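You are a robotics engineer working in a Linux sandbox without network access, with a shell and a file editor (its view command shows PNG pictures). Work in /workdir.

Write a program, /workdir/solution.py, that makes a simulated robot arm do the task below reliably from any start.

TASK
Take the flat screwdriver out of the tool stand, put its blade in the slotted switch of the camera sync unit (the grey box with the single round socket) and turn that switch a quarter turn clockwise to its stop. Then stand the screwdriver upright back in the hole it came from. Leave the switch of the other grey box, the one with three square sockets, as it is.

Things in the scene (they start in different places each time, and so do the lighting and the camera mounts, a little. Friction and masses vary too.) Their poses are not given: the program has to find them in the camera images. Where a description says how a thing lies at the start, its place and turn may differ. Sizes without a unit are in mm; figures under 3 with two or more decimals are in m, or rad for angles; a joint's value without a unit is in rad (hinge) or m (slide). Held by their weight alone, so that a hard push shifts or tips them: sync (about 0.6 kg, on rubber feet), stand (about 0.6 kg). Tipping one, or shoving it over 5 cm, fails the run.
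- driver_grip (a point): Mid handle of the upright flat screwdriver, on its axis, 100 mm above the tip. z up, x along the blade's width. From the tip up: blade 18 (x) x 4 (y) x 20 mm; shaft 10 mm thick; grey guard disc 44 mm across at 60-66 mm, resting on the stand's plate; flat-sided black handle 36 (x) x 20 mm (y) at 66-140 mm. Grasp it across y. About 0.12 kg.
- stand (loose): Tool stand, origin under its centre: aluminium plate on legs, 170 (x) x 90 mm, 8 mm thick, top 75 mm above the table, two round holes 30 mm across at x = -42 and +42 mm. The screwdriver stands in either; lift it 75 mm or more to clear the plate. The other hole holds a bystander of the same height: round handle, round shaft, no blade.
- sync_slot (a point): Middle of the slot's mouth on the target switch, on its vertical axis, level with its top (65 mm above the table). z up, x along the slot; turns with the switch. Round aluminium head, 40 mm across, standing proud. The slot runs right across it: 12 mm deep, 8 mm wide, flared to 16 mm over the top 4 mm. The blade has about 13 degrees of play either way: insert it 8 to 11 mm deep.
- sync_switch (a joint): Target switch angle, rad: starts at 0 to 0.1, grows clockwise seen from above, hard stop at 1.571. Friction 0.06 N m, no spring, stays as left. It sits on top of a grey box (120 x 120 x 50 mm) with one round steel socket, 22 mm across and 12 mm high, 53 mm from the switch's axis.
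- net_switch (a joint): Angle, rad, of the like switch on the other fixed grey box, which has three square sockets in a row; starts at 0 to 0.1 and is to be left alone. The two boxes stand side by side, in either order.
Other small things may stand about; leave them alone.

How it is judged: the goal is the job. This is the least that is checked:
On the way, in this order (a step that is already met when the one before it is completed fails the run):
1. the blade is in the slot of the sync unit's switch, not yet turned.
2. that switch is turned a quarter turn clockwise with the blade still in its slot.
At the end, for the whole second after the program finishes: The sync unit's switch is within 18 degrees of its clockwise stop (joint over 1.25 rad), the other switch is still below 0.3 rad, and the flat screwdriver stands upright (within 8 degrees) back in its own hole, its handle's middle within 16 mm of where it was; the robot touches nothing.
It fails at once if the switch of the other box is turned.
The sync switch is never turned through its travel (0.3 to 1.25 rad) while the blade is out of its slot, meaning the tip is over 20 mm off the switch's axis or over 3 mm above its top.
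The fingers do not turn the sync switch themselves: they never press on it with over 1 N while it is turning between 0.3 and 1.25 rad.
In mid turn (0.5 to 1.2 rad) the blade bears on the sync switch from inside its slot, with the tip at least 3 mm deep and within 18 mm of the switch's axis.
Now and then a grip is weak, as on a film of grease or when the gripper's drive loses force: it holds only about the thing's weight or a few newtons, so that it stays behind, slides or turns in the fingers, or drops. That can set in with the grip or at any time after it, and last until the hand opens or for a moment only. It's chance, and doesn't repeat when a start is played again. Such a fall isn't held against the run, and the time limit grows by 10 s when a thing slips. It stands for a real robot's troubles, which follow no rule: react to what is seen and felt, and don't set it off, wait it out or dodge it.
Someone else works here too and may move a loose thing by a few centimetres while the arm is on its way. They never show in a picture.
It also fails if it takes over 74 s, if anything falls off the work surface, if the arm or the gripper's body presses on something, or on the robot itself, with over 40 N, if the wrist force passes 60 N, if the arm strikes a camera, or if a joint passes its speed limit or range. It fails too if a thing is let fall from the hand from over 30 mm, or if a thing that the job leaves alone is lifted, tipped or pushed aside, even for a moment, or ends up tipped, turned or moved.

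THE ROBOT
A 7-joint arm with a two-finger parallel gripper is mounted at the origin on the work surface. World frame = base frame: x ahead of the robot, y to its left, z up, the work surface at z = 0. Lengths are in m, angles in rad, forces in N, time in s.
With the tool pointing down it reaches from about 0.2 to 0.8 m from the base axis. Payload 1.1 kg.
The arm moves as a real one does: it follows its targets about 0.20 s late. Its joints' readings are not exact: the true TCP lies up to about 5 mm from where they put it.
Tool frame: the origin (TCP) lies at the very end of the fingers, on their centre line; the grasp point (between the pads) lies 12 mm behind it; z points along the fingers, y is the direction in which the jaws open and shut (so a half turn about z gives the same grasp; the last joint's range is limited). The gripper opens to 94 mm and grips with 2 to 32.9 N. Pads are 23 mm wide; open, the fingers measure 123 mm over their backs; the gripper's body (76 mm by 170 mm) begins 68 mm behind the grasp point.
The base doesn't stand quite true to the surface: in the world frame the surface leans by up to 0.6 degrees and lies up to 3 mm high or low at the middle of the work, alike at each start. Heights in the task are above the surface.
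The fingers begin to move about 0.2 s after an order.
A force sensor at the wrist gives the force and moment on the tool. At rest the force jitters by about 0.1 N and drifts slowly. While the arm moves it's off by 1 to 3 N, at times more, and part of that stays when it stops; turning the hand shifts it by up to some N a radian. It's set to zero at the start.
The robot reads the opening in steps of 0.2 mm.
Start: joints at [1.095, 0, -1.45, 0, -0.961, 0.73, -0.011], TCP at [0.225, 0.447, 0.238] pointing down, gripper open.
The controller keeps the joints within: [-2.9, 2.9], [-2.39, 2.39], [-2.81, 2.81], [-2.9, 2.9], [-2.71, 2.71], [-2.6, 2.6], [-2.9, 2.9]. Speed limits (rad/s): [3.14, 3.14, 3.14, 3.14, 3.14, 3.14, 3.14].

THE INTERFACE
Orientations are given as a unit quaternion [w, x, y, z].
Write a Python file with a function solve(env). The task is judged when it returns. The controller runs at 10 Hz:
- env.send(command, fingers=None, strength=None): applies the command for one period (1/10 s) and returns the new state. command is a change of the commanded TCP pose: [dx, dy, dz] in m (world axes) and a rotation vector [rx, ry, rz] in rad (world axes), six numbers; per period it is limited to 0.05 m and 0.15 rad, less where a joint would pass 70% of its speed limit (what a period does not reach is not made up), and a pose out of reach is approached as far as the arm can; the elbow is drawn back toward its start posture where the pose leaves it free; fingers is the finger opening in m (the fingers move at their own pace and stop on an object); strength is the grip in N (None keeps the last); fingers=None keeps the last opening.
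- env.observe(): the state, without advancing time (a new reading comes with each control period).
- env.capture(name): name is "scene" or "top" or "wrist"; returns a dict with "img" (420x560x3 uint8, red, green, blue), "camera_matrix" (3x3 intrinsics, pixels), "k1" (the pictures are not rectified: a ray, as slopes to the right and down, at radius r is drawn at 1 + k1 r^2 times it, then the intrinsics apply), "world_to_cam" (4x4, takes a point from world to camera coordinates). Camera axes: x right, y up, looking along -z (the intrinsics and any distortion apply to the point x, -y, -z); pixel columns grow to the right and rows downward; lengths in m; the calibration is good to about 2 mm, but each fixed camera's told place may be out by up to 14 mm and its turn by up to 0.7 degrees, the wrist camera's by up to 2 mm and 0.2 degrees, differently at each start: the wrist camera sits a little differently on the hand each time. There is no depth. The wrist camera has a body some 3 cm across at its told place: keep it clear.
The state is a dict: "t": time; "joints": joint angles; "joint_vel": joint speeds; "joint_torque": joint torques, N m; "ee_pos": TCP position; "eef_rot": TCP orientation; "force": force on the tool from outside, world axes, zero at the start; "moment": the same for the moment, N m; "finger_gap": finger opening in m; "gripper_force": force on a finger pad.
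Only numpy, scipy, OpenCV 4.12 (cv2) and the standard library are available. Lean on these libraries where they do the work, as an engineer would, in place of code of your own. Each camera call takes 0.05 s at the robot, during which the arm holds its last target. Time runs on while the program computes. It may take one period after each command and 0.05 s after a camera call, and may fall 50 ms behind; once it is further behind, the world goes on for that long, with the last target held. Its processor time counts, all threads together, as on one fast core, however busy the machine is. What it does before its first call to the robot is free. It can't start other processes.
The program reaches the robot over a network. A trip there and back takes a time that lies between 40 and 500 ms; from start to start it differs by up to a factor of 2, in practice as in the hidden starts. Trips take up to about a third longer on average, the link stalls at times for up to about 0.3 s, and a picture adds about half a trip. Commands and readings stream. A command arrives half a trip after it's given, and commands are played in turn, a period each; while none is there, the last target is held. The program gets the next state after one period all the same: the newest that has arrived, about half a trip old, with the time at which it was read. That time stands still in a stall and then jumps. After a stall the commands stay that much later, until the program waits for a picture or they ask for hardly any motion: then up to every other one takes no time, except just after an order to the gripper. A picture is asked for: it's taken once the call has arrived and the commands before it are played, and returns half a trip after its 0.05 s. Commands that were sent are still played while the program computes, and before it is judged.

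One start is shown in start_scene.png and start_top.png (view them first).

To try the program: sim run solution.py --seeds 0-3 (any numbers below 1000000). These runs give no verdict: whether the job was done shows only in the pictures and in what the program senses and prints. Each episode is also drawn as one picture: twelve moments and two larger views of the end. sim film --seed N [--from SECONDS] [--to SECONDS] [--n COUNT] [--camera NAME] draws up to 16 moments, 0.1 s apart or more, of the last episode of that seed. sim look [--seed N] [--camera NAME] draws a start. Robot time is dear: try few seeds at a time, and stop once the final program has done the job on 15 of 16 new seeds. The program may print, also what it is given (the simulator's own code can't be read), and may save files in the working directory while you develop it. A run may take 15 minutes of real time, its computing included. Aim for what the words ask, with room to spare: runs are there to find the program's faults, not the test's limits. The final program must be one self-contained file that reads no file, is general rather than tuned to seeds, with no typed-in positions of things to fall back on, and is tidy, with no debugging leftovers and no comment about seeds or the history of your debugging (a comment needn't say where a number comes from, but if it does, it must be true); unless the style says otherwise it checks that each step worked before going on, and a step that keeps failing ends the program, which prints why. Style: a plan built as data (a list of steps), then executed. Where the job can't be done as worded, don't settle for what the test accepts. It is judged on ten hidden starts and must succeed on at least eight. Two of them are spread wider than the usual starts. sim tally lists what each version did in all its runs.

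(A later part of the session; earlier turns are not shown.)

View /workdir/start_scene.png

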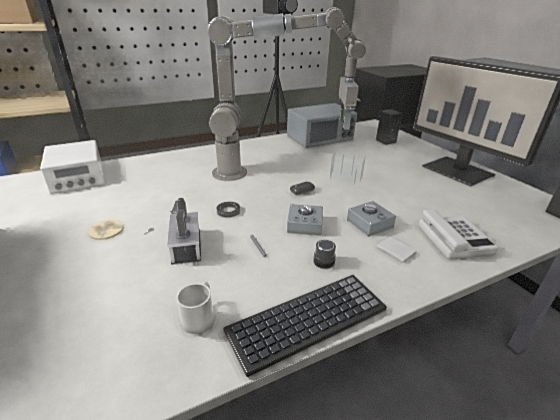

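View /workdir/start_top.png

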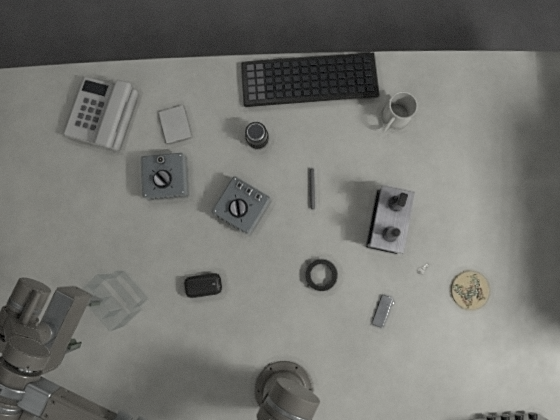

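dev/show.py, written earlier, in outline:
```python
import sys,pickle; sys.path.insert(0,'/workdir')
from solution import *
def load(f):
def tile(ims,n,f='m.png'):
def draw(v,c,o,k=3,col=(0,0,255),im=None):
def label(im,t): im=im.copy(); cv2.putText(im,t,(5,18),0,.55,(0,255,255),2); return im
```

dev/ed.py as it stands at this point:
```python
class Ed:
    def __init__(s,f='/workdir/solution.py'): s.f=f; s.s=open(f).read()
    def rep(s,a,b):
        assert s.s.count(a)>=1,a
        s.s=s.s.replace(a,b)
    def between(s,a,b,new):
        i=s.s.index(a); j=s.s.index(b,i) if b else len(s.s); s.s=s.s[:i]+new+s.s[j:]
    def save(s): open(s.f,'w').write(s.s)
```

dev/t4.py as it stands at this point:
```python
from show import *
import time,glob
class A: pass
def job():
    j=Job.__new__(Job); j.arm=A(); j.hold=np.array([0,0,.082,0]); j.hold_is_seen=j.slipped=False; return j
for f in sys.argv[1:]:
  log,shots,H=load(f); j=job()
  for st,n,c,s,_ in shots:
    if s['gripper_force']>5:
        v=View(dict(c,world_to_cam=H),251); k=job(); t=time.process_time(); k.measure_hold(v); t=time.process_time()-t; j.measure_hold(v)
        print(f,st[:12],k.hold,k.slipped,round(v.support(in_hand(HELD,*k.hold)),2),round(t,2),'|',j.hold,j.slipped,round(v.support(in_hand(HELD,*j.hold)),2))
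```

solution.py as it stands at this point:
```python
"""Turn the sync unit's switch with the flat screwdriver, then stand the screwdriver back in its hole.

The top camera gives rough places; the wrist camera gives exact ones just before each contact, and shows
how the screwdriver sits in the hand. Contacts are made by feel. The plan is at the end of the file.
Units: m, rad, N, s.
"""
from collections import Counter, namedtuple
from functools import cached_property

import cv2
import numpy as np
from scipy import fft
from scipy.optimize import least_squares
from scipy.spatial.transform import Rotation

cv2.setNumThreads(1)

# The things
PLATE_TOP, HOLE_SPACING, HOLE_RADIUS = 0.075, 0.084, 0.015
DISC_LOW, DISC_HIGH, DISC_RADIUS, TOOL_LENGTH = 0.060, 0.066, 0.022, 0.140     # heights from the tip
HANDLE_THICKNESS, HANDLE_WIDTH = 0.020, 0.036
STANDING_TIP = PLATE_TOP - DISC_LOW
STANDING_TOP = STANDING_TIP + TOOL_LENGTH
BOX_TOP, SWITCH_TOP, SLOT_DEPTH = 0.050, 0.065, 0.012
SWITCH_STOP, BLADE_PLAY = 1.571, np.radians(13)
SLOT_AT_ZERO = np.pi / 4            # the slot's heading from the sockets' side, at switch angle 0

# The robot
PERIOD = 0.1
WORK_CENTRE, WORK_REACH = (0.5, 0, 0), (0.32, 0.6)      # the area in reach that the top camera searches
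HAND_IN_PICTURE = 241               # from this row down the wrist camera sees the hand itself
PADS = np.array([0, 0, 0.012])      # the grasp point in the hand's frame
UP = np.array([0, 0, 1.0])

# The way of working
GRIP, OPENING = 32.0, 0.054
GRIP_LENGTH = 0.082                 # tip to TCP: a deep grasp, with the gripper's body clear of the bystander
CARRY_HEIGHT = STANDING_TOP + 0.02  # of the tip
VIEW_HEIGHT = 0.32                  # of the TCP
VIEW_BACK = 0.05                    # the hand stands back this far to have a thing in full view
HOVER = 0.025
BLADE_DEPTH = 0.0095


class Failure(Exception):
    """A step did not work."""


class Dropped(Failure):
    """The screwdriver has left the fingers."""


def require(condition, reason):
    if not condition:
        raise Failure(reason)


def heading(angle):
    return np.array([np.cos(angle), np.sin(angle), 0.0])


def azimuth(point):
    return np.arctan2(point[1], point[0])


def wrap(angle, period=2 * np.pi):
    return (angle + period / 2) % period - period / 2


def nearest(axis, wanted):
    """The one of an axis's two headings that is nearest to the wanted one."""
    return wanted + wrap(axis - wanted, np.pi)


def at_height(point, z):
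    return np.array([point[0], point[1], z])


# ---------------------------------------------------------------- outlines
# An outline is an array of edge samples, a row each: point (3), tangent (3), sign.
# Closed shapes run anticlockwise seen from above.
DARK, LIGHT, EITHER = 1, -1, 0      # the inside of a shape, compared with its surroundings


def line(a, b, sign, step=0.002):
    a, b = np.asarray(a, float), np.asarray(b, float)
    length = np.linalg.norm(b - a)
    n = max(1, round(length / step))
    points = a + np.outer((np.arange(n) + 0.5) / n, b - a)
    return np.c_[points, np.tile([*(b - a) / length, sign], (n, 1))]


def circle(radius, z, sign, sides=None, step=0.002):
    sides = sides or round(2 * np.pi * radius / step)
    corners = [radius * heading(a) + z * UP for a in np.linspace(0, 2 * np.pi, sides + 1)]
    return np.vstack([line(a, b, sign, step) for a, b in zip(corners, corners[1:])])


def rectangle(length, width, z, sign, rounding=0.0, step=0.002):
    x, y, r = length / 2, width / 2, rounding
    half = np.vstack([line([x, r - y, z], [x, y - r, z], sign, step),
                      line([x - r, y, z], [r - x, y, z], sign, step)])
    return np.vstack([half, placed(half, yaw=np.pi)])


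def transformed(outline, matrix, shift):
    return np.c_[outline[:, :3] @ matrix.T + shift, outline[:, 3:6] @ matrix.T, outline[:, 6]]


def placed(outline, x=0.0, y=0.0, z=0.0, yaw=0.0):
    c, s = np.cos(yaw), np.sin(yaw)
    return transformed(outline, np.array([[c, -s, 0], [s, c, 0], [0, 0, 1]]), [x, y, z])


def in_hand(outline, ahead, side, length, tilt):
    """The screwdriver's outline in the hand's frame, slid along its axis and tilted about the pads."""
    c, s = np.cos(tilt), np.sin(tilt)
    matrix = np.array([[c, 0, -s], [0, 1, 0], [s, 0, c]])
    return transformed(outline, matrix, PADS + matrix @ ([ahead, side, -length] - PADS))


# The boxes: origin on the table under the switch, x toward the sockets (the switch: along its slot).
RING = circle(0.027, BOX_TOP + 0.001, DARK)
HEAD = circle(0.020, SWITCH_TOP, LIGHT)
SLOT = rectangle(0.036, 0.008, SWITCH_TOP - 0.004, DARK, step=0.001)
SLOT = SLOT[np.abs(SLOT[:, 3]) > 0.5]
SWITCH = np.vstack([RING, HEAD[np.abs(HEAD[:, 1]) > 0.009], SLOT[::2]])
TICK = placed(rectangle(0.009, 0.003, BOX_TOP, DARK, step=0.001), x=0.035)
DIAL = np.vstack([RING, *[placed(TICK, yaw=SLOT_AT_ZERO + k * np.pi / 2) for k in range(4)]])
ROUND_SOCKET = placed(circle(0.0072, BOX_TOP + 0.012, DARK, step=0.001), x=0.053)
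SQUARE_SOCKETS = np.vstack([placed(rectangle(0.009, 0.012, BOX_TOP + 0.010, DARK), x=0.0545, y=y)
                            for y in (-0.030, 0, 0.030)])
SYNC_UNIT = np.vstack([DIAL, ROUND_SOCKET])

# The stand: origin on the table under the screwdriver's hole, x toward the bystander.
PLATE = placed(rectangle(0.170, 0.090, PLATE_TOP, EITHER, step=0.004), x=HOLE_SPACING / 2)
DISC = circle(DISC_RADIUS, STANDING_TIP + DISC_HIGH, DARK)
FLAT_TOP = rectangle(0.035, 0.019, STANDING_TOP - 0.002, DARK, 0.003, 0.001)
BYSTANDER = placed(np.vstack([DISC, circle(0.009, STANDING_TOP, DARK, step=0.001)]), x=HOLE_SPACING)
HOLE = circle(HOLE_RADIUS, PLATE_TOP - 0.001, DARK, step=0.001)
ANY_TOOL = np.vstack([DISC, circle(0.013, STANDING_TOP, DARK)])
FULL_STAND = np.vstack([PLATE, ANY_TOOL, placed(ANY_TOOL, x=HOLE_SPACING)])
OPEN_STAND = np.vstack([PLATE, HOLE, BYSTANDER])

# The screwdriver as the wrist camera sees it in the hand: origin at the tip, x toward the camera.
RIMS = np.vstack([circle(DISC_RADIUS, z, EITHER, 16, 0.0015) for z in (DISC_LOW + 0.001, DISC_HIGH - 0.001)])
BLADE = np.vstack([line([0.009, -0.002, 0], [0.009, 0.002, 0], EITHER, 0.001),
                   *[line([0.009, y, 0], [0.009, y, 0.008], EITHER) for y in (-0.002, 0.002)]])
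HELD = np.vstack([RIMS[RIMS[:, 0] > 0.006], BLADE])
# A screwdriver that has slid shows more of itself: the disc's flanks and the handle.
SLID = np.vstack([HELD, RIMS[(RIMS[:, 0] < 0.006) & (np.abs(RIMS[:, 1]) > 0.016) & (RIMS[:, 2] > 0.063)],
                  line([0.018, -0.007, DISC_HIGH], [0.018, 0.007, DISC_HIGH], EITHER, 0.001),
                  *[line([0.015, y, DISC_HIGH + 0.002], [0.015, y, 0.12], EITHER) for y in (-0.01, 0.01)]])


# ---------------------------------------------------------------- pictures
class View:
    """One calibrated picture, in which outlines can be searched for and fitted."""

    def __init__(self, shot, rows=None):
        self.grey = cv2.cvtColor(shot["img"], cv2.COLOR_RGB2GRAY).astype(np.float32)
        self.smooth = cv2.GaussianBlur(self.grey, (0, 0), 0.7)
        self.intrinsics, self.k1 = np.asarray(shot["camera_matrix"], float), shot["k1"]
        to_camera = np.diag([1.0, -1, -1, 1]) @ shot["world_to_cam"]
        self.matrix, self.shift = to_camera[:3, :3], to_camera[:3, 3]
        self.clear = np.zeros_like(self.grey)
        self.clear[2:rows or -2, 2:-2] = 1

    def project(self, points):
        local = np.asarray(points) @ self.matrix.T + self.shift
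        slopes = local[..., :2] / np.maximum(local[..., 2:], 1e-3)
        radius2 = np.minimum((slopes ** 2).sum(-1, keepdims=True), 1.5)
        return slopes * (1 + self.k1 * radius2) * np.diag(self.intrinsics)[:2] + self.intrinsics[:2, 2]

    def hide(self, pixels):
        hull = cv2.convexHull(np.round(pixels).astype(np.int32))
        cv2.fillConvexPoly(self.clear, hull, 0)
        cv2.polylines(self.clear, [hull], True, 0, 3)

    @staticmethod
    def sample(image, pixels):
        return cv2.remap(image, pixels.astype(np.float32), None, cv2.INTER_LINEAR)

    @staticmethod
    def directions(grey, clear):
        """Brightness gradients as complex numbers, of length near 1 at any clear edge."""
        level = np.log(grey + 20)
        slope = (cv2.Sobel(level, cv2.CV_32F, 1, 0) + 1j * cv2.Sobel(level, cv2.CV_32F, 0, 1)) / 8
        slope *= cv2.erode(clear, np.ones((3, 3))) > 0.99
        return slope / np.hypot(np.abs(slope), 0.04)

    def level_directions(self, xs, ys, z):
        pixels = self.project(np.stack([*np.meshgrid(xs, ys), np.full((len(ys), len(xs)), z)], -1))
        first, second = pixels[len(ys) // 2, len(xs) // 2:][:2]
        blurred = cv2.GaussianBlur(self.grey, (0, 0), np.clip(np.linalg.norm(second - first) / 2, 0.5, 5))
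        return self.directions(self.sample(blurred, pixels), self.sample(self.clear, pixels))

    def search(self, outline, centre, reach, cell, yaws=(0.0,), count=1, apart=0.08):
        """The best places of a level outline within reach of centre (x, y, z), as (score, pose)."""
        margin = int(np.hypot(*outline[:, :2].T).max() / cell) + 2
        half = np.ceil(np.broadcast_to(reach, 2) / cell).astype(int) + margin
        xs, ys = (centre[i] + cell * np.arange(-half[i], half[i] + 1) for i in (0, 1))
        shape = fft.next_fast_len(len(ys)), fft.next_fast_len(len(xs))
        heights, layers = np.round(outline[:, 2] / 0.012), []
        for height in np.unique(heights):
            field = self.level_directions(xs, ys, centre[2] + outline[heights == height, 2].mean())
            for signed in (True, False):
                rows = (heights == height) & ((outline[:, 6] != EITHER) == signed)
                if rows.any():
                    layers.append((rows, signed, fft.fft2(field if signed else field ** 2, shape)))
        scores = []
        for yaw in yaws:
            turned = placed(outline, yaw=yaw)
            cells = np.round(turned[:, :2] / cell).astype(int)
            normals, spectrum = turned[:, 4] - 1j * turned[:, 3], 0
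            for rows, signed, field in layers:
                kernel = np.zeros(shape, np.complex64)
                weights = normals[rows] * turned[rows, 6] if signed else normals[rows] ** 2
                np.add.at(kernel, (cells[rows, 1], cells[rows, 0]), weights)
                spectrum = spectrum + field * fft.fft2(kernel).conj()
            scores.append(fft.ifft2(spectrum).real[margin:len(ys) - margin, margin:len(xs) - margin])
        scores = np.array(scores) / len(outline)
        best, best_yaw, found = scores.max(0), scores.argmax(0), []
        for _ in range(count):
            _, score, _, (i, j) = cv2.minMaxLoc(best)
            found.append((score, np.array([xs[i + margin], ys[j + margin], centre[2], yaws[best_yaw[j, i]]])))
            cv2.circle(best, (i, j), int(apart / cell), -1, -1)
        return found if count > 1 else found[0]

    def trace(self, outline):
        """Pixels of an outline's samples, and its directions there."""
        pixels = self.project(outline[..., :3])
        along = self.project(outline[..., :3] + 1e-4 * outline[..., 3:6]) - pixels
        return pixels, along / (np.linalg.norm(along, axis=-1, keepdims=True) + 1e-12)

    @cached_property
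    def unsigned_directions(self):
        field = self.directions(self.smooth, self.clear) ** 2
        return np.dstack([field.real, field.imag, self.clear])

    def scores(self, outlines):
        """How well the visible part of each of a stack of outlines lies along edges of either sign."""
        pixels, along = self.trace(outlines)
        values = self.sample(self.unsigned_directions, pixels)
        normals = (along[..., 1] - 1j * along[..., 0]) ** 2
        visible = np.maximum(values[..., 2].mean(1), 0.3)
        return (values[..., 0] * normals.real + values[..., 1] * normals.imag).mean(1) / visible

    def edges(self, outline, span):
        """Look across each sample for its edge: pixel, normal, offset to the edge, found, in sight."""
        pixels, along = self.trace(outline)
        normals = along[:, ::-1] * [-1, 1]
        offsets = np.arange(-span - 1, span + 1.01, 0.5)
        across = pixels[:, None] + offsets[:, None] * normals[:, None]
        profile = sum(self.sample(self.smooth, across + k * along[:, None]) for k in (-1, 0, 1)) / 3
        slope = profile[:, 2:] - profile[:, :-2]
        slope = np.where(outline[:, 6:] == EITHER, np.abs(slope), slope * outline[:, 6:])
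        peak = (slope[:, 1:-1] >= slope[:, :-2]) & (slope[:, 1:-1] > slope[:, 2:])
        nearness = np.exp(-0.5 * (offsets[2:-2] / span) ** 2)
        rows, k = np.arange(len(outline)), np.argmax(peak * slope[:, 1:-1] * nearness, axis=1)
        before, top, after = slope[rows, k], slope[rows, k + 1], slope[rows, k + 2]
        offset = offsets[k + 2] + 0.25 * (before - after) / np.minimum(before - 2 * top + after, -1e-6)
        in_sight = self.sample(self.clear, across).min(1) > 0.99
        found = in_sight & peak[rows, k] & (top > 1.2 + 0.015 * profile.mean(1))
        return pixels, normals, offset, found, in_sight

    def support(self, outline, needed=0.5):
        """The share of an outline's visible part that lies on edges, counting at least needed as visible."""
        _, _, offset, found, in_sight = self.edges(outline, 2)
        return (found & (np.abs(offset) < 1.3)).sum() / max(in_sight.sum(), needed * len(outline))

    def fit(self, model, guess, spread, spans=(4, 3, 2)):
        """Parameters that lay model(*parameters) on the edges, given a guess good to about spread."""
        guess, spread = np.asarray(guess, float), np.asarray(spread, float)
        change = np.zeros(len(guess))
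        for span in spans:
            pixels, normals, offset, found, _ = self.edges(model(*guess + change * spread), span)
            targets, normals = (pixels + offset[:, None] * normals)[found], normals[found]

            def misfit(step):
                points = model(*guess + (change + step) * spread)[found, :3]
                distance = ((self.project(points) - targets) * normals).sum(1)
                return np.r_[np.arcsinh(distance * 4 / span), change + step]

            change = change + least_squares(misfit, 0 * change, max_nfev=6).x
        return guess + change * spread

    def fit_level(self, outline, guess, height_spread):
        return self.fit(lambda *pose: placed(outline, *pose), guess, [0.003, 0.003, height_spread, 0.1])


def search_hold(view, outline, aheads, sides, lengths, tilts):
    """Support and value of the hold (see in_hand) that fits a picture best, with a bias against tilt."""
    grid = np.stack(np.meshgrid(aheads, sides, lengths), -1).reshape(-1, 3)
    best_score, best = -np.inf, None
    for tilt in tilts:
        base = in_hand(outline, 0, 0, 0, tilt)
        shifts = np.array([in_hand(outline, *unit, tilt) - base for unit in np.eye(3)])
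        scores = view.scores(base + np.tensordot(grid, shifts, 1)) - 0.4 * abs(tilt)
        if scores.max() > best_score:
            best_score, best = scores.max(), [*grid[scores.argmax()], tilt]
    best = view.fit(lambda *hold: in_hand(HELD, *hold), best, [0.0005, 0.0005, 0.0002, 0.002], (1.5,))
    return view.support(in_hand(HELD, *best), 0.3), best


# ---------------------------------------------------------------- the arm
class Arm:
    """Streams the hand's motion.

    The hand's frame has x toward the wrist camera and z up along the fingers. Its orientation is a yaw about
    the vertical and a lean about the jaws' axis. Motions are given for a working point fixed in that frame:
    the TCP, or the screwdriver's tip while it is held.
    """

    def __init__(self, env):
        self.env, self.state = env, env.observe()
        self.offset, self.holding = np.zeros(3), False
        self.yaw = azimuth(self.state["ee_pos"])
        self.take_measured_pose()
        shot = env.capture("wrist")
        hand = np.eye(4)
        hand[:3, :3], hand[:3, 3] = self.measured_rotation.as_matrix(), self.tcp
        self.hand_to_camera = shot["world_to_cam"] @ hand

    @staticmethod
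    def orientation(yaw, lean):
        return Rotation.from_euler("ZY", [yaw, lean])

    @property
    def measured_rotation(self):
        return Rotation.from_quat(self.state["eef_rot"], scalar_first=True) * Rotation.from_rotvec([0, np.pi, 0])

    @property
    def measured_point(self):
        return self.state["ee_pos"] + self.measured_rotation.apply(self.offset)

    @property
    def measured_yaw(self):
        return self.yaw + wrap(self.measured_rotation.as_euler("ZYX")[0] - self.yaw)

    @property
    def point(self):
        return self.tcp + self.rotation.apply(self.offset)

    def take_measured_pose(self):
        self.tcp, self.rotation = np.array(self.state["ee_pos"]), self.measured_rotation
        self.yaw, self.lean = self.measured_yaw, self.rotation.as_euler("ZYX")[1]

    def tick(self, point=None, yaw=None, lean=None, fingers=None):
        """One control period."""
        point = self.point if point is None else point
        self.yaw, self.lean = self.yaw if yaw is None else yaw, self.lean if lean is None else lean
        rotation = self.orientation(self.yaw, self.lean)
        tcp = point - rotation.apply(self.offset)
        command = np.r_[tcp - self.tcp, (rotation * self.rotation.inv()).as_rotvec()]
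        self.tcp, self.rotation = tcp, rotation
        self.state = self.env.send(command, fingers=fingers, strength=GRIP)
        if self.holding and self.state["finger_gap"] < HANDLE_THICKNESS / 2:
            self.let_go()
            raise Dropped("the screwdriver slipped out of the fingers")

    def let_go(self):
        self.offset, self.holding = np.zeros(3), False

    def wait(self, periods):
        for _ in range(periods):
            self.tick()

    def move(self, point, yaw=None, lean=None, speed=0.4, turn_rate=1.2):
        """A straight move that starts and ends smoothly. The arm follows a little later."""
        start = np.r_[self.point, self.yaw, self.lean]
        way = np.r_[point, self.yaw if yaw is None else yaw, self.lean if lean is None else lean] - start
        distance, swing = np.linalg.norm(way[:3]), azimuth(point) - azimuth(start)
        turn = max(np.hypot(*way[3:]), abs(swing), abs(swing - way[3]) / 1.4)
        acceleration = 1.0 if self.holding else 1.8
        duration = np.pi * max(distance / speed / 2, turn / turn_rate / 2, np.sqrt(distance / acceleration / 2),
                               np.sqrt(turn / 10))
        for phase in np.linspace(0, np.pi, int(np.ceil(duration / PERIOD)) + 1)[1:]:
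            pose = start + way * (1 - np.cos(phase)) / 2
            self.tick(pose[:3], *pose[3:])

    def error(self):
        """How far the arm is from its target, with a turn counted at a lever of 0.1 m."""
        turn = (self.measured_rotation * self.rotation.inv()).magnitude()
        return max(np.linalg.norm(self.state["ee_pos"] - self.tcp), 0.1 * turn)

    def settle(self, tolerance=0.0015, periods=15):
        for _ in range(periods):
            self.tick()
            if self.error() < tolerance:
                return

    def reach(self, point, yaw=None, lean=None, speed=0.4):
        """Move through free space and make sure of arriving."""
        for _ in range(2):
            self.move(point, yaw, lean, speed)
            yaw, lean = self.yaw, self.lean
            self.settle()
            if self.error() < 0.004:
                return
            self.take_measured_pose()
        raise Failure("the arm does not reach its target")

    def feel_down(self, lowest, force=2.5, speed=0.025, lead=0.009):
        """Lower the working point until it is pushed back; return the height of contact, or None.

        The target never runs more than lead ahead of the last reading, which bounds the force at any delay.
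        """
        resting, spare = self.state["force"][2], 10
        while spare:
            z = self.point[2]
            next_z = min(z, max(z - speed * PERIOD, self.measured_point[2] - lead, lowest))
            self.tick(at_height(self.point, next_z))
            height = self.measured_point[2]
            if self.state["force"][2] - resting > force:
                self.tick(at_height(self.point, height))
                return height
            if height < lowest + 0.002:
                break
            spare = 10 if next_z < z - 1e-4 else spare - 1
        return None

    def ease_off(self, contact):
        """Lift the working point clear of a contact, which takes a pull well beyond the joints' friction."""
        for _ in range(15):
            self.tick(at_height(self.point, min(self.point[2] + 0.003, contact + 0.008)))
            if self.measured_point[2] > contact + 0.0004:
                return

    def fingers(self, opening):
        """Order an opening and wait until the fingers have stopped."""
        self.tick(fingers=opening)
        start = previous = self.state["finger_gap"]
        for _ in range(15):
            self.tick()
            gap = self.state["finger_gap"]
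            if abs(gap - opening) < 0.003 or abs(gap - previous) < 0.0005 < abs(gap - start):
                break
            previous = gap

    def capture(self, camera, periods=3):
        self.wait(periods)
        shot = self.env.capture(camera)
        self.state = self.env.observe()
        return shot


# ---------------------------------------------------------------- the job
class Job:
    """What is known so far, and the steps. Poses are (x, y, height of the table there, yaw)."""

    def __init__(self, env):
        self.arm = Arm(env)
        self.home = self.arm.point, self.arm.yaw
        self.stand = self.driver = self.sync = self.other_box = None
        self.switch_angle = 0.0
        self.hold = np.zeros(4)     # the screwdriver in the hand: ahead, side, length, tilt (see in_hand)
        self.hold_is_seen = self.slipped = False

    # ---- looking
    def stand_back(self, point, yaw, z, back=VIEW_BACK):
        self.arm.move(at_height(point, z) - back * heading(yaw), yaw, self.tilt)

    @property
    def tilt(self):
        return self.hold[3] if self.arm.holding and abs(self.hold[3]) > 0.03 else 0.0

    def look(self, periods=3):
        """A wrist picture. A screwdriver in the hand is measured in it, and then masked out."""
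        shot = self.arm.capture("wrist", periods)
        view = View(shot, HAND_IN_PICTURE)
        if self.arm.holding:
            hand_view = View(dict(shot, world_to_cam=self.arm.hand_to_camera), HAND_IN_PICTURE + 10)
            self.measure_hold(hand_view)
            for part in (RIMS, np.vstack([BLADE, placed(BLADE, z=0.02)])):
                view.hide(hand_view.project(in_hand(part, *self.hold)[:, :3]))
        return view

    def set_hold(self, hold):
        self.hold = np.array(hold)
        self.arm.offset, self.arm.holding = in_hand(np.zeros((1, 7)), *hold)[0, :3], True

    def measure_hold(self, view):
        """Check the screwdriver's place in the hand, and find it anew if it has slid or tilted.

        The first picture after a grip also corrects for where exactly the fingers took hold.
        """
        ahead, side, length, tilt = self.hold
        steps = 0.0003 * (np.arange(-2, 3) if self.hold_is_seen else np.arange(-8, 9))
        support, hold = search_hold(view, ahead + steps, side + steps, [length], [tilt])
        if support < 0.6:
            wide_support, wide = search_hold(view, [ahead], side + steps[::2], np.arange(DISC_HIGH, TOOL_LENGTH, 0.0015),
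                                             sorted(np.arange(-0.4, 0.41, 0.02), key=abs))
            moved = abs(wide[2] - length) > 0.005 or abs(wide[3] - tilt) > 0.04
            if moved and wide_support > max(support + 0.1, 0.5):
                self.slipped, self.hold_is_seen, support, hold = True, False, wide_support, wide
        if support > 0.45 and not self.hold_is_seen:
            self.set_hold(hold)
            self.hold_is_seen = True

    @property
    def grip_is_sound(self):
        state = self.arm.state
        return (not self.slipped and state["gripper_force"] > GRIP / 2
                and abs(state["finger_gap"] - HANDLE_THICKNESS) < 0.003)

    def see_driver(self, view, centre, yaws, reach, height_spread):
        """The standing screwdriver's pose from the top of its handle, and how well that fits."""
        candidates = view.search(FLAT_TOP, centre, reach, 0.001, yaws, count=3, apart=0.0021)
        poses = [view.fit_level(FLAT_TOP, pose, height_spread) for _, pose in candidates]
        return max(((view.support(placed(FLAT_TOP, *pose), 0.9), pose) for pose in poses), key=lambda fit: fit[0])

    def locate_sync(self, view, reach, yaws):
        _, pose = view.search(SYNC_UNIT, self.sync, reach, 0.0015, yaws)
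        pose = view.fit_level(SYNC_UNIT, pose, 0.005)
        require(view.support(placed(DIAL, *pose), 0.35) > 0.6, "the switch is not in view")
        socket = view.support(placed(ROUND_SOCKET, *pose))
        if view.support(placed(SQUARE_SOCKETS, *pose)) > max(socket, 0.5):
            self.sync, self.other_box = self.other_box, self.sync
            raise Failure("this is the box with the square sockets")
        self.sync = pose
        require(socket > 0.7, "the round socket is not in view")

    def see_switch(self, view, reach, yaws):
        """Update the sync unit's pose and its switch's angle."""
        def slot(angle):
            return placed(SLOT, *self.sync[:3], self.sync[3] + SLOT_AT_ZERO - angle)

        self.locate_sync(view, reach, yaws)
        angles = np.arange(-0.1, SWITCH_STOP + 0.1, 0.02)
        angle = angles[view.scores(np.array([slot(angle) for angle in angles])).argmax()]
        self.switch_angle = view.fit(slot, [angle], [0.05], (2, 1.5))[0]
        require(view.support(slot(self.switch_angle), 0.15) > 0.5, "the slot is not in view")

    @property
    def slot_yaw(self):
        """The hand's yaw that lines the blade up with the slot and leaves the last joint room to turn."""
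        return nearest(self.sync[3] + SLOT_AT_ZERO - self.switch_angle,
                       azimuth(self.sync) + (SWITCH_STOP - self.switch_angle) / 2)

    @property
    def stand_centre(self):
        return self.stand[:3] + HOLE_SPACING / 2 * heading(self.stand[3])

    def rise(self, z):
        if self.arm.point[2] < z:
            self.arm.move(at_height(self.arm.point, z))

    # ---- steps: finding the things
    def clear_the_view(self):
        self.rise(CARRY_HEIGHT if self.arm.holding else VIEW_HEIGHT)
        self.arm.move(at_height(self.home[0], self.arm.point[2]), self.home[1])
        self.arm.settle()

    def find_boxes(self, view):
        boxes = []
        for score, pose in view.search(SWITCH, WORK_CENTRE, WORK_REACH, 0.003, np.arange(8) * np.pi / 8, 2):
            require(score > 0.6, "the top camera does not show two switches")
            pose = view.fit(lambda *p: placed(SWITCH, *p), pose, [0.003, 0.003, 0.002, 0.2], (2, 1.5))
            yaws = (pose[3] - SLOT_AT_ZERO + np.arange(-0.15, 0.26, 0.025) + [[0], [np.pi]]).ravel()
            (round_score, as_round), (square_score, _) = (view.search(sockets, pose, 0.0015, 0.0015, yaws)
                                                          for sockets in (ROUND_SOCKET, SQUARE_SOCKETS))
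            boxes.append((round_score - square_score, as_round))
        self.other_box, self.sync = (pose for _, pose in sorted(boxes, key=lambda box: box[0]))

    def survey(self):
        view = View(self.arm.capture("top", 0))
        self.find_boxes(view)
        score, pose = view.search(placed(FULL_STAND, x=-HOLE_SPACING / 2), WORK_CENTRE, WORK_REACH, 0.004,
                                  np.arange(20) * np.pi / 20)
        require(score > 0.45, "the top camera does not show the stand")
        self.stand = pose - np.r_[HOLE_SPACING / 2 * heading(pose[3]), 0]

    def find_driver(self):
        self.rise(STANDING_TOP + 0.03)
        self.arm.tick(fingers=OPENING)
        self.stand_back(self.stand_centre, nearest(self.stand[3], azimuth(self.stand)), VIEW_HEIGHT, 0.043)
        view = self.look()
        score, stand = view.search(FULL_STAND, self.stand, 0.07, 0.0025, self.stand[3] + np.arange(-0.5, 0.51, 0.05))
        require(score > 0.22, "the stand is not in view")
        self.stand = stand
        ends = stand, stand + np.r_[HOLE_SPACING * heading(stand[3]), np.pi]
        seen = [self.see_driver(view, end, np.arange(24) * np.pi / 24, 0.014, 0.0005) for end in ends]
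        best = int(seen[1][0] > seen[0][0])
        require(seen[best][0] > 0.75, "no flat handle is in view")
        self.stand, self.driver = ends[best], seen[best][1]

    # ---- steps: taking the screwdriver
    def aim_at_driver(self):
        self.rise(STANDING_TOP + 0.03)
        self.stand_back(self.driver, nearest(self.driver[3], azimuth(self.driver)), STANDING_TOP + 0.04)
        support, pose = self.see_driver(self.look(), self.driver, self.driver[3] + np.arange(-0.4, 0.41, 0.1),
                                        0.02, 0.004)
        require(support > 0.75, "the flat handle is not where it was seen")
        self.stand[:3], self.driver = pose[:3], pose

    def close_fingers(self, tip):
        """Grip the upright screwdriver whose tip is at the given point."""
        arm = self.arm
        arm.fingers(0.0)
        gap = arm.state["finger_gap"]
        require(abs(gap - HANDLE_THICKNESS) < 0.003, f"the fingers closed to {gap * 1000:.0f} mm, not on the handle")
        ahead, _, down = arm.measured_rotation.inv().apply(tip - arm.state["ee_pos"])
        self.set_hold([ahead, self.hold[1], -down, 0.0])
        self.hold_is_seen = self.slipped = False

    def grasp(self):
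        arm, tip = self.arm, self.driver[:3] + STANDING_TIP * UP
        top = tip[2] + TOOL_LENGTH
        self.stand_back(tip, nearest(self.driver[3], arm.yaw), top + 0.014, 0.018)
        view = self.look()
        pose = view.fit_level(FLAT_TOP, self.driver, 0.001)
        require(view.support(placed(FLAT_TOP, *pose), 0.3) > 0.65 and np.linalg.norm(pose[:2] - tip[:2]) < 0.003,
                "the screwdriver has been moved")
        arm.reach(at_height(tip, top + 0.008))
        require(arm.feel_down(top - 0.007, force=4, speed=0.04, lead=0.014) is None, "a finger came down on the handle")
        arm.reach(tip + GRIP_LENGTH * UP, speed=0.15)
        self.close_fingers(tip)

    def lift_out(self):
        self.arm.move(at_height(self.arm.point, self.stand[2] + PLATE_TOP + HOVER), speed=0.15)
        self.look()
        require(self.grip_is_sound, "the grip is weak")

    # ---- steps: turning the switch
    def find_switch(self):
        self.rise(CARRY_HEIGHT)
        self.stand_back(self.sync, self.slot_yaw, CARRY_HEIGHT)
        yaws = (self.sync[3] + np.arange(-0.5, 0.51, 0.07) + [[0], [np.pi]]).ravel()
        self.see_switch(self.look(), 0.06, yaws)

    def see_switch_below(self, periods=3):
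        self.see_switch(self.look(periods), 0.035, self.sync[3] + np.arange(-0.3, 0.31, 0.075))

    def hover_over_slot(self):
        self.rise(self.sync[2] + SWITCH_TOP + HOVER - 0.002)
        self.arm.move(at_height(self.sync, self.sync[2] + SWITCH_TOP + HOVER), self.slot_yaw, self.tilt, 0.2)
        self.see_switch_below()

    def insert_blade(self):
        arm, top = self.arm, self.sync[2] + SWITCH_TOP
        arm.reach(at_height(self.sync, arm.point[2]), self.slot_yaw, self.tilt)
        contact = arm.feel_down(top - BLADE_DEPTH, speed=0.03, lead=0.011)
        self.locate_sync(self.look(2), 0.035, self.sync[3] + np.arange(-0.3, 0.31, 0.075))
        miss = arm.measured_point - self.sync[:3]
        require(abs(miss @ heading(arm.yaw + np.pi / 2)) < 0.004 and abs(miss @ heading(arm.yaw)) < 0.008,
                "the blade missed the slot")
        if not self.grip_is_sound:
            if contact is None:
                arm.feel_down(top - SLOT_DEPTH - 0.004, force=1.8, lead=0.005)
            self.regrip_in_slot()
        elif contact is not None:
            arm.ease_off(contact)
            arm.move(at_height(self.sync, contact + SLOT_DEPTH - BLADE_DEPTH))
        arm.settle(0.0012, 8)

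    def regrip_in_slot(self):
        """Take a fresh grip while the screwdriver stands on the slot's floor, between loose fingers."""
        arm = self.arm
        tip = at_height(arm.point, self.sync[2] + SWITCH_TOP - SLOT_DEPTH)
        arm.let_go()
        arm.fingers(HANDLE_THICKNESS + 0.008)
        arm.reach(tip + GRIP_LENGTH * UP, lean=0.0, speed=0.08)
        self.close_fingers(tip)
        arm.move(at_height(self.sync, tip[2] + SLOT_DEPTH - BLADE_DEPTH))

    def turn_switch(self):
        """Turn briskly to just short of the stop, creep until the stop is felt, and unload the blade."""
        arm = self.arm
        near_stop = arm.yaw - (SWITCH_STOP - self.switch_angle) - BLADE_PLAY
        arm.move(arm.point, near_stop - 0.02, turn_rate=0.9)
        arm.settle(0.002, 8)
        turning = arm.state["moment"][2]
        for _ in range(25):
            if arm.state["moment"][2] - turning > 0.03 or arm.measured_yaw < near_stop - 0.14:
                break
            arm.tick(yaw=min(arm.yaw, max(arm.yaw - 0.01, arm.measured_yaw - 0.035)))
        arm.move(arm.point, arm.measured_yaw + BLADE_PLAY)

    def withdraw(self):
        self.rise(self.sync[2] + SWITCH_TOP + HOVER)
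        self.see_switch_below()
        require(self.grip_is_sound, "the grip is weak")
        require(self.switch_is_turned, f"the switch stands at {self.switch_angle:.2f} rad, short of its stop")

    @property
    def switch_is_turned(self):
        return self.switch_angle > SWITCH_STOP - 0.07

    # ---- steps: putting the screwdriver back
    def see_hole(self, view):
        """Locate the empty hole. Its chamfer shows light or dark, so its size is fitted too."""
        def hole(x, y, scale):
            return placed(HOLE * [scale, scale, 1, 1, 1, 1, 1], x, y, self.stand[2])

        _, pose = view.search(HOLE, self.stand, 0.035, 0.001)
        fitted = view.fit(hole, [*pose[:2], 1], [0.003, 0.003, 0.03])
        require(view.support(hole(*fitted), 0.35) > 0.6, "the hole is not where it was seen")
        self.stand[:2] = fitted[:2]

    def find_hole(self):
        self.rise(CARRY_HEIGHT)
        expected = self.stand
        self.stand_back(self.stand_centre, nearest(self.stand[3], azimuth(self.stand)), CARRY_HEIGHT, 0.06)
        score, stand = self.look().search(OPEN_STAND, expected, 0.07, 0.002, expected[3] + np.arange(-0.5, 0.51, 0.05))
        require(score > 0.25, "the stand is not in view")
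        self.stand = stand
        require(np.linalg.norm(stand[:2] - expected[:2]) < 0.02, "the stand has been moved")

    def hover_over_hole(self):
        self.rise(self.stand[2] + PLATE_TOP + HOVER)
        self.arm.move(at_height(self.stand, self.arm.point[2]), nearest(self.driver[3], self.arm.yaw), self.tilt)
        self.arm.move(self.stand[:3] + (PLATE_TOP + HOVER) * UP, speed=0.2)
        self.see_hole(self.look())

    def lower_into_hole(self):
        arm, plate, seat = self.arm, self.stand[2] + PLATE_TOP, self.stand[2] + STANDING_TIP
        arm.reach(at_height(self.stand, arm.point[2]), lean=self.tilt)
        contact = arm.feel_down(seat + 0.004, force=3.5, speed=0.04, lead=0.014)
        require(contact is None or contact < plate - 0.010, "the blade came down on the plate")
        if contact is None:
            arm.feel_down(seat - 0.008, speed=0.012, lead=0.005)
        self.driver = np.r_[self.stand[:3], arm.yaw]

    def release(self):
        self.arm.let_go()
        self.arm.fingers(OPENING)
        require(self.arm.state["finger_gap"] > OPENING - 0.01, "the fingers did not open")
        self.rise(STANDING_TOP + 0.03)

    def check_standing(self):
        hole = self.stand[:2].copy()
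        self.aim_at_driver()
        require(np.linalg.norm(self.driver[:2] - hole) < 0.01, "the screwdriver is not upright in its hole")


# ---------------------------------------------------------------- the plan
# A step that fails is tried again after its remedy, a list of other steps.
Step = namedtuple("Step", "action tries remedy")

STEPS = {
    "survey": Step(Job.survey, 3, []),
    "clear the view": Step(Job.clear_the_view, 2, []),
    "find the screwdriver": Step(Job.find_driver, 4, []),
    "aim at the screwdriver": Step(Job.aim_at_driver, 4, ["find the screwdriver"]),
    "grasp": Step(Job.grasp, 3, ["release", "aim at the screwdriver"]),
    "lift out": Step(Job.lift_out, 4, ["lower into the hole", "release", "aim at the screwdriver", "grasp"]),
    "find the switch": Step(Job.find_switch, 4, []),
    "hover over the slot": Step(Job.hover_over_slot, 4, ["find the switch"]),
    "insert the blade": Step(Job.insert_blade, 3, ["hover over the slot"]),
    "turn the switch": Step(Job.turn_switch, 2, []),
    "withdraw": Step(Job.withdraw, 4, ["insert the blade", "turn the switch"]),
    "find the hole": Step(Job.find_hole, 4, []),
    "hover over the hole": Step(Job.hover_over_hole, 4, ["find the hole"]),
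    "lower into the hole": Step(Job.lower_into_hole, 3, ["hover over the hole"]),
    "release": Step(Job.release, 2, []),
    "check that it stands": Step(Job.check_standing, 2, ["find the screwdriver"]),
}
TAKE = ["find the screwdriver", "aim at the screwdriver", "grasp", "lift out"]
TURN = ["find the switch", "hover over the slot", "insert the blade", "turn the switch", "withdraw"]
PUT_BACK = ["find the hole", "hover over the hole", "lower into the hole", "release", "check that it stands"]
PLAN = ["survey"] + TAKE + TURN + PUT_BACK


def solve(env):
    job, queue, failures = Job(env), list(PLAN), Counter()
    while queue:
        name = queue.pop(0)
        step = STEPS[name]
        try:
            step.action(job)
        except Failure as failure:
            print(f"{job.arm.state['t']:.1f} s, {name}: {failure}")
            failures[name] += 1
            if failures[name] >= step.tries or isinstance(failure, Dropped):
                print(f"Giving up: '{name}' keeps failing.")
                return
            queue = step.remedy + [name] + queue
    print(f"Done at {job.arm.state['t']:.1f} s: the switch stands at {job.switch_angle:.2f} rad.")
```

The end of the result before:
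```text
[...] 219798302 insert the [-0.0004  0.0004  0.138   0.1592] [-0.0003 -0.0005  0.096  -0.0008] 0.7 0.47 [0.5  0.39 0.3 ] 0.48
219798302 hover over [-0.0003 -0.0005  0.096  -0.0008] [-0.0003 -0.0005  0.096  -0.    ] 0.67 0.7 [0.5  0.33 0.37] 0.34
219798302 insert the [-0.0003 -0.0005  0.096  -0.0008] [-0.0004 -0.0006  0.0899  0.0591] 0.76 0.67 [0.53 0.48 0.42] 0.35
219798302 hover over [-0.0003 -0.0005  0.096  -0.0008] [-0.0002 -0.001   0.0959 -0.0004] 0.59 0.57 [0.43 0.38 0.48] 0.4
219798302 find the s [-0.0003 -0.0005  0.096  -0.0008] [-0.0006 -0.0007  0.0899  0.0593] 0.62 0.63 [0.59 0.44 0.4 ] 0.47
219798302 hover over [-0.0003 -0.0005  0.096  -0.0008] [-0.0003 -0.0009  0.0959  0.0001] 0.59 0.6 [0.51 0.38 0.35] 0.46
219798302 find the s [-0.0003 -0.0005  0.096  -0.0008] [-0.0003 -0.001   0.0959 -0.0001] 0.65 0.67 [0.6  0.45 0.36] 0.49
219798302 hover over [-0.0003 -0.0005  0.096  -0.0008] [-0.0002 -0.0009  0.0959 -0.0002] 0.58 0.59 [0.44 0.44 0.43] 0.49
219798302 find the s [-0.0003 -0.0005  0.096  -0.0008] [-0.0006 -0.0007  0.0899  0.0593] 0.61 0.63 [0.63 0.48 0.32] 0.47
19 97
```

```bash
cd /workdir/dev; cat > t9.py <<'E'
from show import *
import glob,time
R=[];names=[]
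HANDLE=SLID[len(HELD):]
for f in sorted(glob.glob('runs/219*.pkl')):
  log,shots,H=load(f)
  if any(k in f for k in('219030824','219144548','2197983')): continue
  for i,(st,nm,c,s,j) in enumerate(shots[:-1]):
    if s['gripper_force']<1: continue
    h=shots[i+1][4]['hold'] if st!='insert the blade' else j['hold']
    v=View(dict(c,world_to_cam=H),251); r=[]
    L=np.arange(.066,.14,.001)
    for M in (HELD,SLID):
        sc=v.scores(np.array([in_hand(M,h[0],h[1],l,h[3]) for l in L]))
        d=np.abs(L-h[2]); r+=[sc[d<.0025].max(),sc[d>.0065].max(),(L[sc.argmax()]-h[2])*1000]
    R.append(r); names.append((f,st))
R=np.array(R)
for k in (0,3):
    m=R[:,k]-R[:,k+1]; print(np.percentile(R[:,k],[0,5,50]),np.percentile(R[:,k+1],[50,95,100]),np.percentile(m,[0,5,50]),np.percentile(R[:,k+2],[0,5,50,95,100]))
    print([names[i] for i in np.argsort(m)[:4]])
E
python3 t9.py
```

```text
[0.3889 0.4574 0.6349] [0.2581 0.3994 0.4523] [-0.0141  0.147   0.3736] [-1.7332 -1.3689 -0.6608  0.2678 48.966 ]
[('runs/219408973.pkl', 'insert the blade'), ('runs/219478261.pkl', 'insert the blade'), ('runs/219093591.pkl', 'insert the blade'), ('runs/219157165.pkl', 'insert the blade')]
[0.2572 0.4055 0.5581] [0.2257 0.3191 0.3765] [0.0811 0.1497 0.3235] [-3.9729 -3.4849 -1.4303  0.2112  1.095 ]
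[('runs/219019582.pkl', 'withdraw'), ('runs/219017681.pkl', 'insert the blade'), ('runs/219478261.pkl', 'hover over the slot'), ('runs/219017681.pkl', 'withdraw')]
```

```bash
cd /workdir/dev; python3 - <<'E'
from ed import *
e=Ed()
e.between('def search_hold(','\n\n# ---------------------------------------------------------------- the arm','''def search_hold(view, aheads, sides, lengths, tilts):
    """Score and value of the hold (see in_hand) that fits a picture best, with a bias against tilt."""
    grid = np.stack(np.meshgrid(aheads, sides, lengths), -1).reshape(-1, 3)
    best_score, best = -np.inf, None
    for tilt in tilts:
        base = in_hand(HELD, 0, 0, 0, tilt)
        shifts = np.array([in_hand(HELD, *unit, tilt) - base for unit in np.eye(3)])
        scores = view.scores(base + np.tensordot(grid, shifts, 1)) - 0.3 * abs(tilt)
        if scores.max() > best_score:
            best_score, best = scores.max(), np.r_[grid[scores.argmax()], tilt]
    return best_score, best
''')
e.between('HELD = np.vstack([RIMS[','\n\n# ---------------------------------------------------------------- pictures','''DISC_AND_BLADE = np.vstack([RIMS[RIMS[:, 0] > 0.006], BLADE])
HELD = np.vstack([DISC_AND_BLADE, RIMS[(RIMS[:, 0] < 0.006) & (np.abs(RIMS[:, 1]) > 0.016) & (RIMS[:, 2] > 0.063)],
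                  line([0.018, -0.007, DISC_HIGH], [0.018, 0.007, DISC_HIGH], EITHER, 0.001),
                  *[line([0.015, y, DISC_HIGH + 0.002], [0.015, y, 0.12], EITHER) for y in (-0.01, 0.01)]])
''')
e.between('    def measure_hold(','    @property\n    def grip_is_sound','''    def measure_hold(self, view):
        """Check the screwdriver's place in the hand, and find it anew if it has slid or tilted.

        The first picture after a grip also settles where exactly the fingers took hold.
        """
        ahead, side, length, tilt = self.hold
        shifts = np.arange(-self.doubt - 0.0006, self.doubt + 0.0007, 0.0003)
        sides, lengths = side + shifts[np.abs(shifts) < 0.0025], np.arange(DISC_HIGH, TOOL_LENGTH, 0.0015)
        score, hold = search_hold(view, ahead + shifts, sides, [length], [tilt])
        others = lengths[np.abs(lengths - length) > 0.0065 + 3 * self.doubt]
        changed = self.doubt > 0
        if score < 0.25 or search_hold(view, [ahead], sides, others, [tilt])[0] > score + 0.03:
            new_score, new = search_hold(view, [ahead], sides[::2], lengths, np.arange(-0.4, 0.41, 0.025))
            if new_score > max(score + 0.06, 0.25):
                self.slipped, changed, hold = True, True, new
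        if changed:
            self.set_hold(view.fit(lambda *h: in_hand(DISC_AND_BLADE, *h), hold, [0.0005, 0.0005, 0.0002, 0.002], (2, 1.5)))
            self.doubt = 0.0

''')
e.rep('''        self.hold_is_seen = self.slipped = False

    # ---- looking''','''        self.doubt = 0.0            # how far off its place across the fingers may be
        self.slipped = False
        self.nudges = cycle([0.0, 0.0045, -0.0045])
        self.nudge = next(self.nudges)

    # ---- looking''')
e.rep('from functools import cached_property\n','from functools import cached_property\nfrom itertools import cycle\n')
e.rep('def close_fingers(self, tip):','def close_fingers(self, tip, doubt):')
e.rep('self.hold_is_seen = self.slipped = False','self.doubt, self.slipped = doubt, False')
e.rep('''speed=0.15)
        self.close_fingers(tip)''','''speed=0.15)
        self.close_fingers(tip, 0.0021)''')
e.between('    @property\n    def grip_is_sound','    def see_driver(','''    def grip_is_firm(self):
        state = self.arm.state
        return state["gripper_force"] > GRIP / 2 and abs(state["finger_gap"] - HANDLE_THICKNESS) < 0.003

    def require_sound_grip(self):
        require(not self.slipped, "the screwdriver has slipped in the fingers")
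        require(self.grip_is_firm(), "the grip has lost its force")

''')
e.rep('''        self.look()
        require(self.grip_is_sound, "the grip is weak")
''','''        self.look()
        self.require_sound_grip()
''')
e.between('    def locate_sync(','    @property\n    def slot_yaw','''    def see_box(self, view, reach, yaws):
        _, pose = view.search(SYNC_UNIT, self.sync, reach, 0.0015, self.sync[3] + yaws)
        pose = view.fit_level(SYNC_UNIT, pose, 0.005)
        require(view.support(placed(DIAL, *pose), 0.3) > 0.6, "the switch is not in view")
        self.sync = pose

    def see_box_below(self, periods=3):
        view = self.look(periods)
        self.see_box(view, 0.045, np.arange(-0.3, 0.31, 0.075))
        return view

    def read_switch(self, view):
        """Update the switch's angle from its slot, and tell whether the slot could be seen."""
        def slot(angle):
            return placed(SLOT, *self.sync[:3], self.sync[3] + SLOT_AT_ZERO - angle)

        angles = np.arange(-0.1, SWITCH_STOP + 0.1, 0.02)
        angle = angles[view.scores(np.array([slot(angle) for angle in angles])).argmax()]
        angle = view.fit(slot, [angle], [0.05], (2, 1.5))[0]
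        seen = view.support(slot(angle), 0.25) > 0.6
        if seen:
            self.switch_angle = angle
        return seen

''')
e.between('    def find_switch(','    # ---- steps: putting','''    def find_switch(self):
        self.rise(CARRY_HEIGHT)
        self.stand_back(self.sync, self.slot_yaw, CARRY_HEIGHT)
        view = self.look()
        self.see_box(view, 0.06, (np.arange(-0.5, 0.51, 0.07) + [[0], [np.pi]]).ravel())
        round_socket, square_sockets = (view.support(placed(sockets, *self.sync))
                                        for sockets in (ROUND_SOCKET, SQUARE_SOCKETS))
        if square_sockets > max(round_socket, 0.6):
            self.sync, self.other_box = self.other_box, self.sync
            raise Failure("this is the box with the square sockets")
        require(round_socket > 0.7, "the round socket is not in view")
        require(self.read_switch(view), "the slot is not in view")

    def hover_over_slot(self):
        hover = self.sync[2] + SWITCH_TOP + HOVER
        self.rise(hover - 0.002)
        self.arm.move(at_height(self.sync, hover), self.slot_yaw, self.tilt, 0.2)
        self.see_box_below()

    def insert_blade(self):
        arm = self.arm
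        arm.reach(at_height(self.sync, arm.point[2]), self.slot_yaw, self.tilt)
        contact = arm.feel_down(self.sync[2] + SWITCH_TOP - BLADE_DEPTH, speed=0.03, lead=0.011)
        self.see_box_below(2)
        miss = arm.measured_point - self.sync[:3]
        require(abs(miss @ heading(arm.yaw + np.pi / 2)) < 0.004 and abs(miss @ heading(arm.yaw)) < 0.009,
                "the blade missed the slot")
        if contact is not None and not self.slipped:
            arm.ease_off(contact)
            arm.move(at_height(self.sync, contact + SLOT_DEPTH - BLADE_DEPTH))
        arm.settle(0.0012, 8)

    def regrip_in_slot(self):
        """Take a fresh grip while the screwdriver stands on the slot's floor, between loose fingers."""
        arm = self.arm
        tip = at_height(arm.point, self.sync[2] + SWITCH_TOP - SLOT_DEPTH)
        if arm.holding:
            arm.feel_down(tip[2] - 0.003, force=1.8, lead=0.005)
        arm.let_go()
        arm.fingers(HANDLE_THICKNESS + 0.008)
        arm.reach(tip + GRIP_LENGTH * UP, lean=0.0, speed=0.08)
        self.close_fingers(tip, 0.0063)
        self.see_box_below(0)
        arm.move(at_height(self.sync, tip[2] + SLOT_DEPTH - BLADE_DEPTH))

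    def turn_switch(self):
        """Turn briskly to just short of the stop, creep until the stop is felt, and unload the blade."""
        arm, start = self.arm, self.arm.yaw
        self.require_sound_grip()
        at_stop = nearest(self.sync[3] + SLOT_AT_ZERO - SWITCH_STOP, start - SWITCH_STOP / 2)
        arm.move(arm.point, at_stop - BLADE_PLAY - 0.02, turn_rate=0.9, only_while=self.grip_is_firm)
        if self.grip_is_firm():
            arm.settle(0.002, 8)
        turning = arm.state["moment"][2]
        for _ in range(25):
            stopped = arm.state["moment"][2] - turning > 0.03 or arm.measured_yaw < at_stop - BLADE_PLAY - 0.14
            if stopped or not self.grip_is_firm():
                break
            arm.tick(yaw=min(arm.yaw, max(arm.yaw - 0.01, arm.measured_yaw - 0.035)))
        firm = self.grip_is_firm()
        arm.move(arm.point, min(start, arm.measured_yaw + BLADE_PLAY))
        self.switch_angle = SWITCH_STOP - max(arm.yaw - at_stop, 0)
        require(firm, "the grip gave way in the turn")

    def withdraw(self):
        self.rise(self.sync[2] + SWITCH_TOP + HOVER)
        self.last_view = self.look()
        self.require_sound_grip()

    def check_switch(self):
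        self.see_box(self.last_view, 0.045, np.arange(-0.3, 0.31, 0.075))
        if not self.read_switch(self.last_view):
            self.find_switch()
        require(self.switch_angle > SWITCH_STOP - 0.07, f"the switch stands short of its stop, at {self.switch_angle:.2f} rad")
        self.turned = True

''')
e.rep('''        self.switch_angle = 0.0
''','''        self.switch_angle, self.turned, self.last_view = 0.0, False, None
''')
e.rep('speed=0.4, turn_rate=1.2):','speed=0.4, turn_rate=1.2, only_while=lambda: True):')
e.rep('''            self.tick(pose[:3], *pose[3:])
''','''            self.tick(pose[:3], *pose[3:])
            if not only_while():
                return
''')
e.rep('''        arm.reach(at_height(self.stand, arm.point[2]), lean=self.tilt)
        contact = arm.feel_down(seat + 0.004, force=3.5, speed=0.04, lead=0.014)
        require(contact is None or contact < plate - 0.010, "the blade came down on the plate")
''','''        arm.reach(at_height(self.stand, arm.point[2]) + self.nudge * heading(arm.yaw), lean=self.tilt)
        contact = arm.feel_down(seat + 0.004, force=3.5, speed=0.04, lead=0.014)
        if contact is not None and contact > plate - 0.010:
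            self.nudge = next(self.nudges)
            raise Failure("the blade came down on the plate")
''')
e.between('STEPS = {',None,'''STEPS = {
    "survey": Step(Job.survey, 3, []),
    "find the screwdriver": Step(Job.find_driver, 4, []),
    "aim at the screwdriver": Step(Job.aim_at_driver, 4, ["find the screwdriver"]),
    "grasp": Step(Job.grasp, 3, ["release", "aim at the screwdriver"]),
    "lift out": Step(Job.lift_out, 4, ["lower into the hole", "release", "aim at the screwdriver", "grasp"]),
    "find the switch": Step(Job.find_switch, 4, []),
    "hover over the slot": Step(Job.hover_over_slot, 4, ["find the switch"]),
    "insert the blade": Step(Job.insert_blade, 3, ["hover over the slot"]),
    "regrip in the slot": Step(Job.regrip_in_slot, 2, []),
    "turn the switch": Step(Job.turn_switch, 4, ["regrip in the slot"]),
    "withdraw": Step(Job.withdraw, 3, ["insert the blade", "regrip in the slot"]),
    "check the switch": Step(Job.check_switch, 3, ["hover over the slot", "insert the blade", "turn the switch", "withdraw"]),
    "find the hole": Step(Job.find_hole, 4, []),
    "hover over the hole": Step(Job.hover_over_hole, 4, ["find the hole"]),
    "lower into the hole": Step(Job.lower_into_hole, 4, ["hover over the hole"]),
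    "release": Step(Job.release, 2, []),
    "check that it stands": Step(Job.check_standing, 2, ["find the screwdriver"]),
}
TAKE = ["find the screwdriver", "aim at the screwdriver", "grasp", "lift out"]
TURN = ["find the switch", "hover over the slot", "insert the blade", "turn the switch", "withdraw", "check the switch"]
PUT_BACK = ["find the hole", "hover over the hole", "lower into the hole", "release", "check that it stands"]
PLAN = ["survey"] + TAKE + TURN + PUT_BACK


def solve(env):
    job, queue, failures = Job(env), list(PLAN), Counter()
    while queue:
        name = queue.pop(0)
        step = STEPS[name]
        try:
            step.action(job)
        except Failure as failure:
            print(f"{job.arm.state['t']:.1f} s, {name}: {failure}")
            failures[name] += 1
            if failures[name] >= step.tries or isinstance(failure, Dropped):
                print(f"Giving up: '{name}' keeps failing.")
                return
            queue = step.remedy + [name] + queue
    print(f"Done at {job.arm.state['t']:.1f} s: the switch stands at {job.switch_angle:.2f} rad.")
''')
e.save()
E
cat > t4.py <<'E'
from show import *
import time,glob
class A: pass
def job(h,d):
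    j=Job.__new__(Job); j.arm=A(); j.hold=np.array(h); j.doubt=d; j.slipped=False; return j
fp=n=0; miss=[]
for f in sorted(glob.glob('runs/219*.pkl')):
  if any(k in f for k in('219030824','219144548','2197983')): continue
  log,shots,H=load(f); first=[]
  for i,(st,nm,c,s,j) in enumerate(shots[:-1]):
    if s['gripper_force']<1: continue
    h=shots[i+1][4]['hold'] if st!='insert the blade' else j['hold']
    v=View(dict(c,world_to_cam=H),251); n+=1
    for d,h0 in ((0,h),(.0021,h*[1,0,1,1]),(.0063,h)):
        k=job(h0,d); k.measure_hold(v)
        if k.slipped or np.abs(k.hold-h)[:2].max()>.0012: print('FP',f,st,d,h,k.hold,k.slipped)
    if n%4==0:
      for dl,dt in ((-.012,0),(-.025,0),(0,.12),(0,-.12)):
        k=job(h+[0,0,dl,dt],0); k.measure_hold(v)
        miss.append([k.slipped,*(k.hold-h)[2:]])
        if not k.slipped or abs(miss[-1][2])>.05: print('miss',f,st,dl,dt,np.array(miss[-1]))
miss=np.array(miss); print(n,miss.mean(0),miss.std(0))
E
python3 t4.py
```

```text
FP runs/219013360.pkl lift out 0.0021 [-0.0006  0.0006  0.0784 -0.0026] [-0.0019  0.0004  0.0783  0.0001] False
FP runs/219013360.pkl withdraw 0.0021 [-0.0006  0.0006  0.0784 -0.0026] [-0.0022  0.0002  0.0783 -0.0026] False
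FP runs/219013360.pkl withdraw 0.0063 [-0.0006  0.0006  0.0784 -0.0026] [-0.0022  0.0002  0.0783 -0.0026] False
FP runs/219019582.pkl withdraw 0.0063 [-0.0009 -0.0011  0.0788 -0.001 ] [-0.0026 -0.0014  0.0787 -0.0006] False
FP runs/219081789.pkl lift out 0.0021 [-0.0009  0.0012  0.0794 -0.0031] [-0.0022  0.001   0.0794  0.0002] False
FP runs/219081789.pkl lift out 0.0063 [-0.0009  0.0012  0.0794 -0.0031] [-0.0022  0.001   0.0794  0.0001] False
FP runs/219081789.pkl hover over the hole 0.0021 [-0.0009  0.0012  0.0794 -0.0031] [-0.0022  0.001   0.0794  0.0002] False
FP runs/219081789.pkl hover over the hole 0.0063 [-0.0009  0.0012  0.0794 -0.0031] [-0.0022  0.001   0.0794  0.0002] False
FP runs/219093591.pkl lift out 0.0021 [-0.0009  0.      0.079  -0.0064] [-0.0022 -0.0002  0.0789 -0.0041] False
FP runs/219093591.pkl lift out 0.0063 [-0.0009  0.      0.079  -0.0064] [-0.0022 -0.0002  0.0789 -0.0041] False
FP runs/219093591.pkl hover over the hole 0.0021 [-0.0009  0.      0.079  -0.0064] [-0.0022 -0.0002  0.0789 -0.0042] False
FP runs/219093591.pkl hover over the hole 0.0063 [-0.0009  0.      0.079  -0.0064] [-0.0022 -0.0002  0.0789 -0.0041] False
miss runs/219478261.pkl hover over the slot -0.012 0 [1.     0.0566 0.1722]
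miss runs/219478261.pkl hover over the slot -0.025 0 [1.     0.0566 0.1722]
miss runs/219478261.pkl hover over the slot 0 0.12 [1.     0.0566 0.1722]
miss runs/219478261.pkl hover over the slot 0 -0.12 [1.     0.0566 0.1722]
98 [1.     0.0004 0.007 ] [0.     0.0118 0.0352]
```

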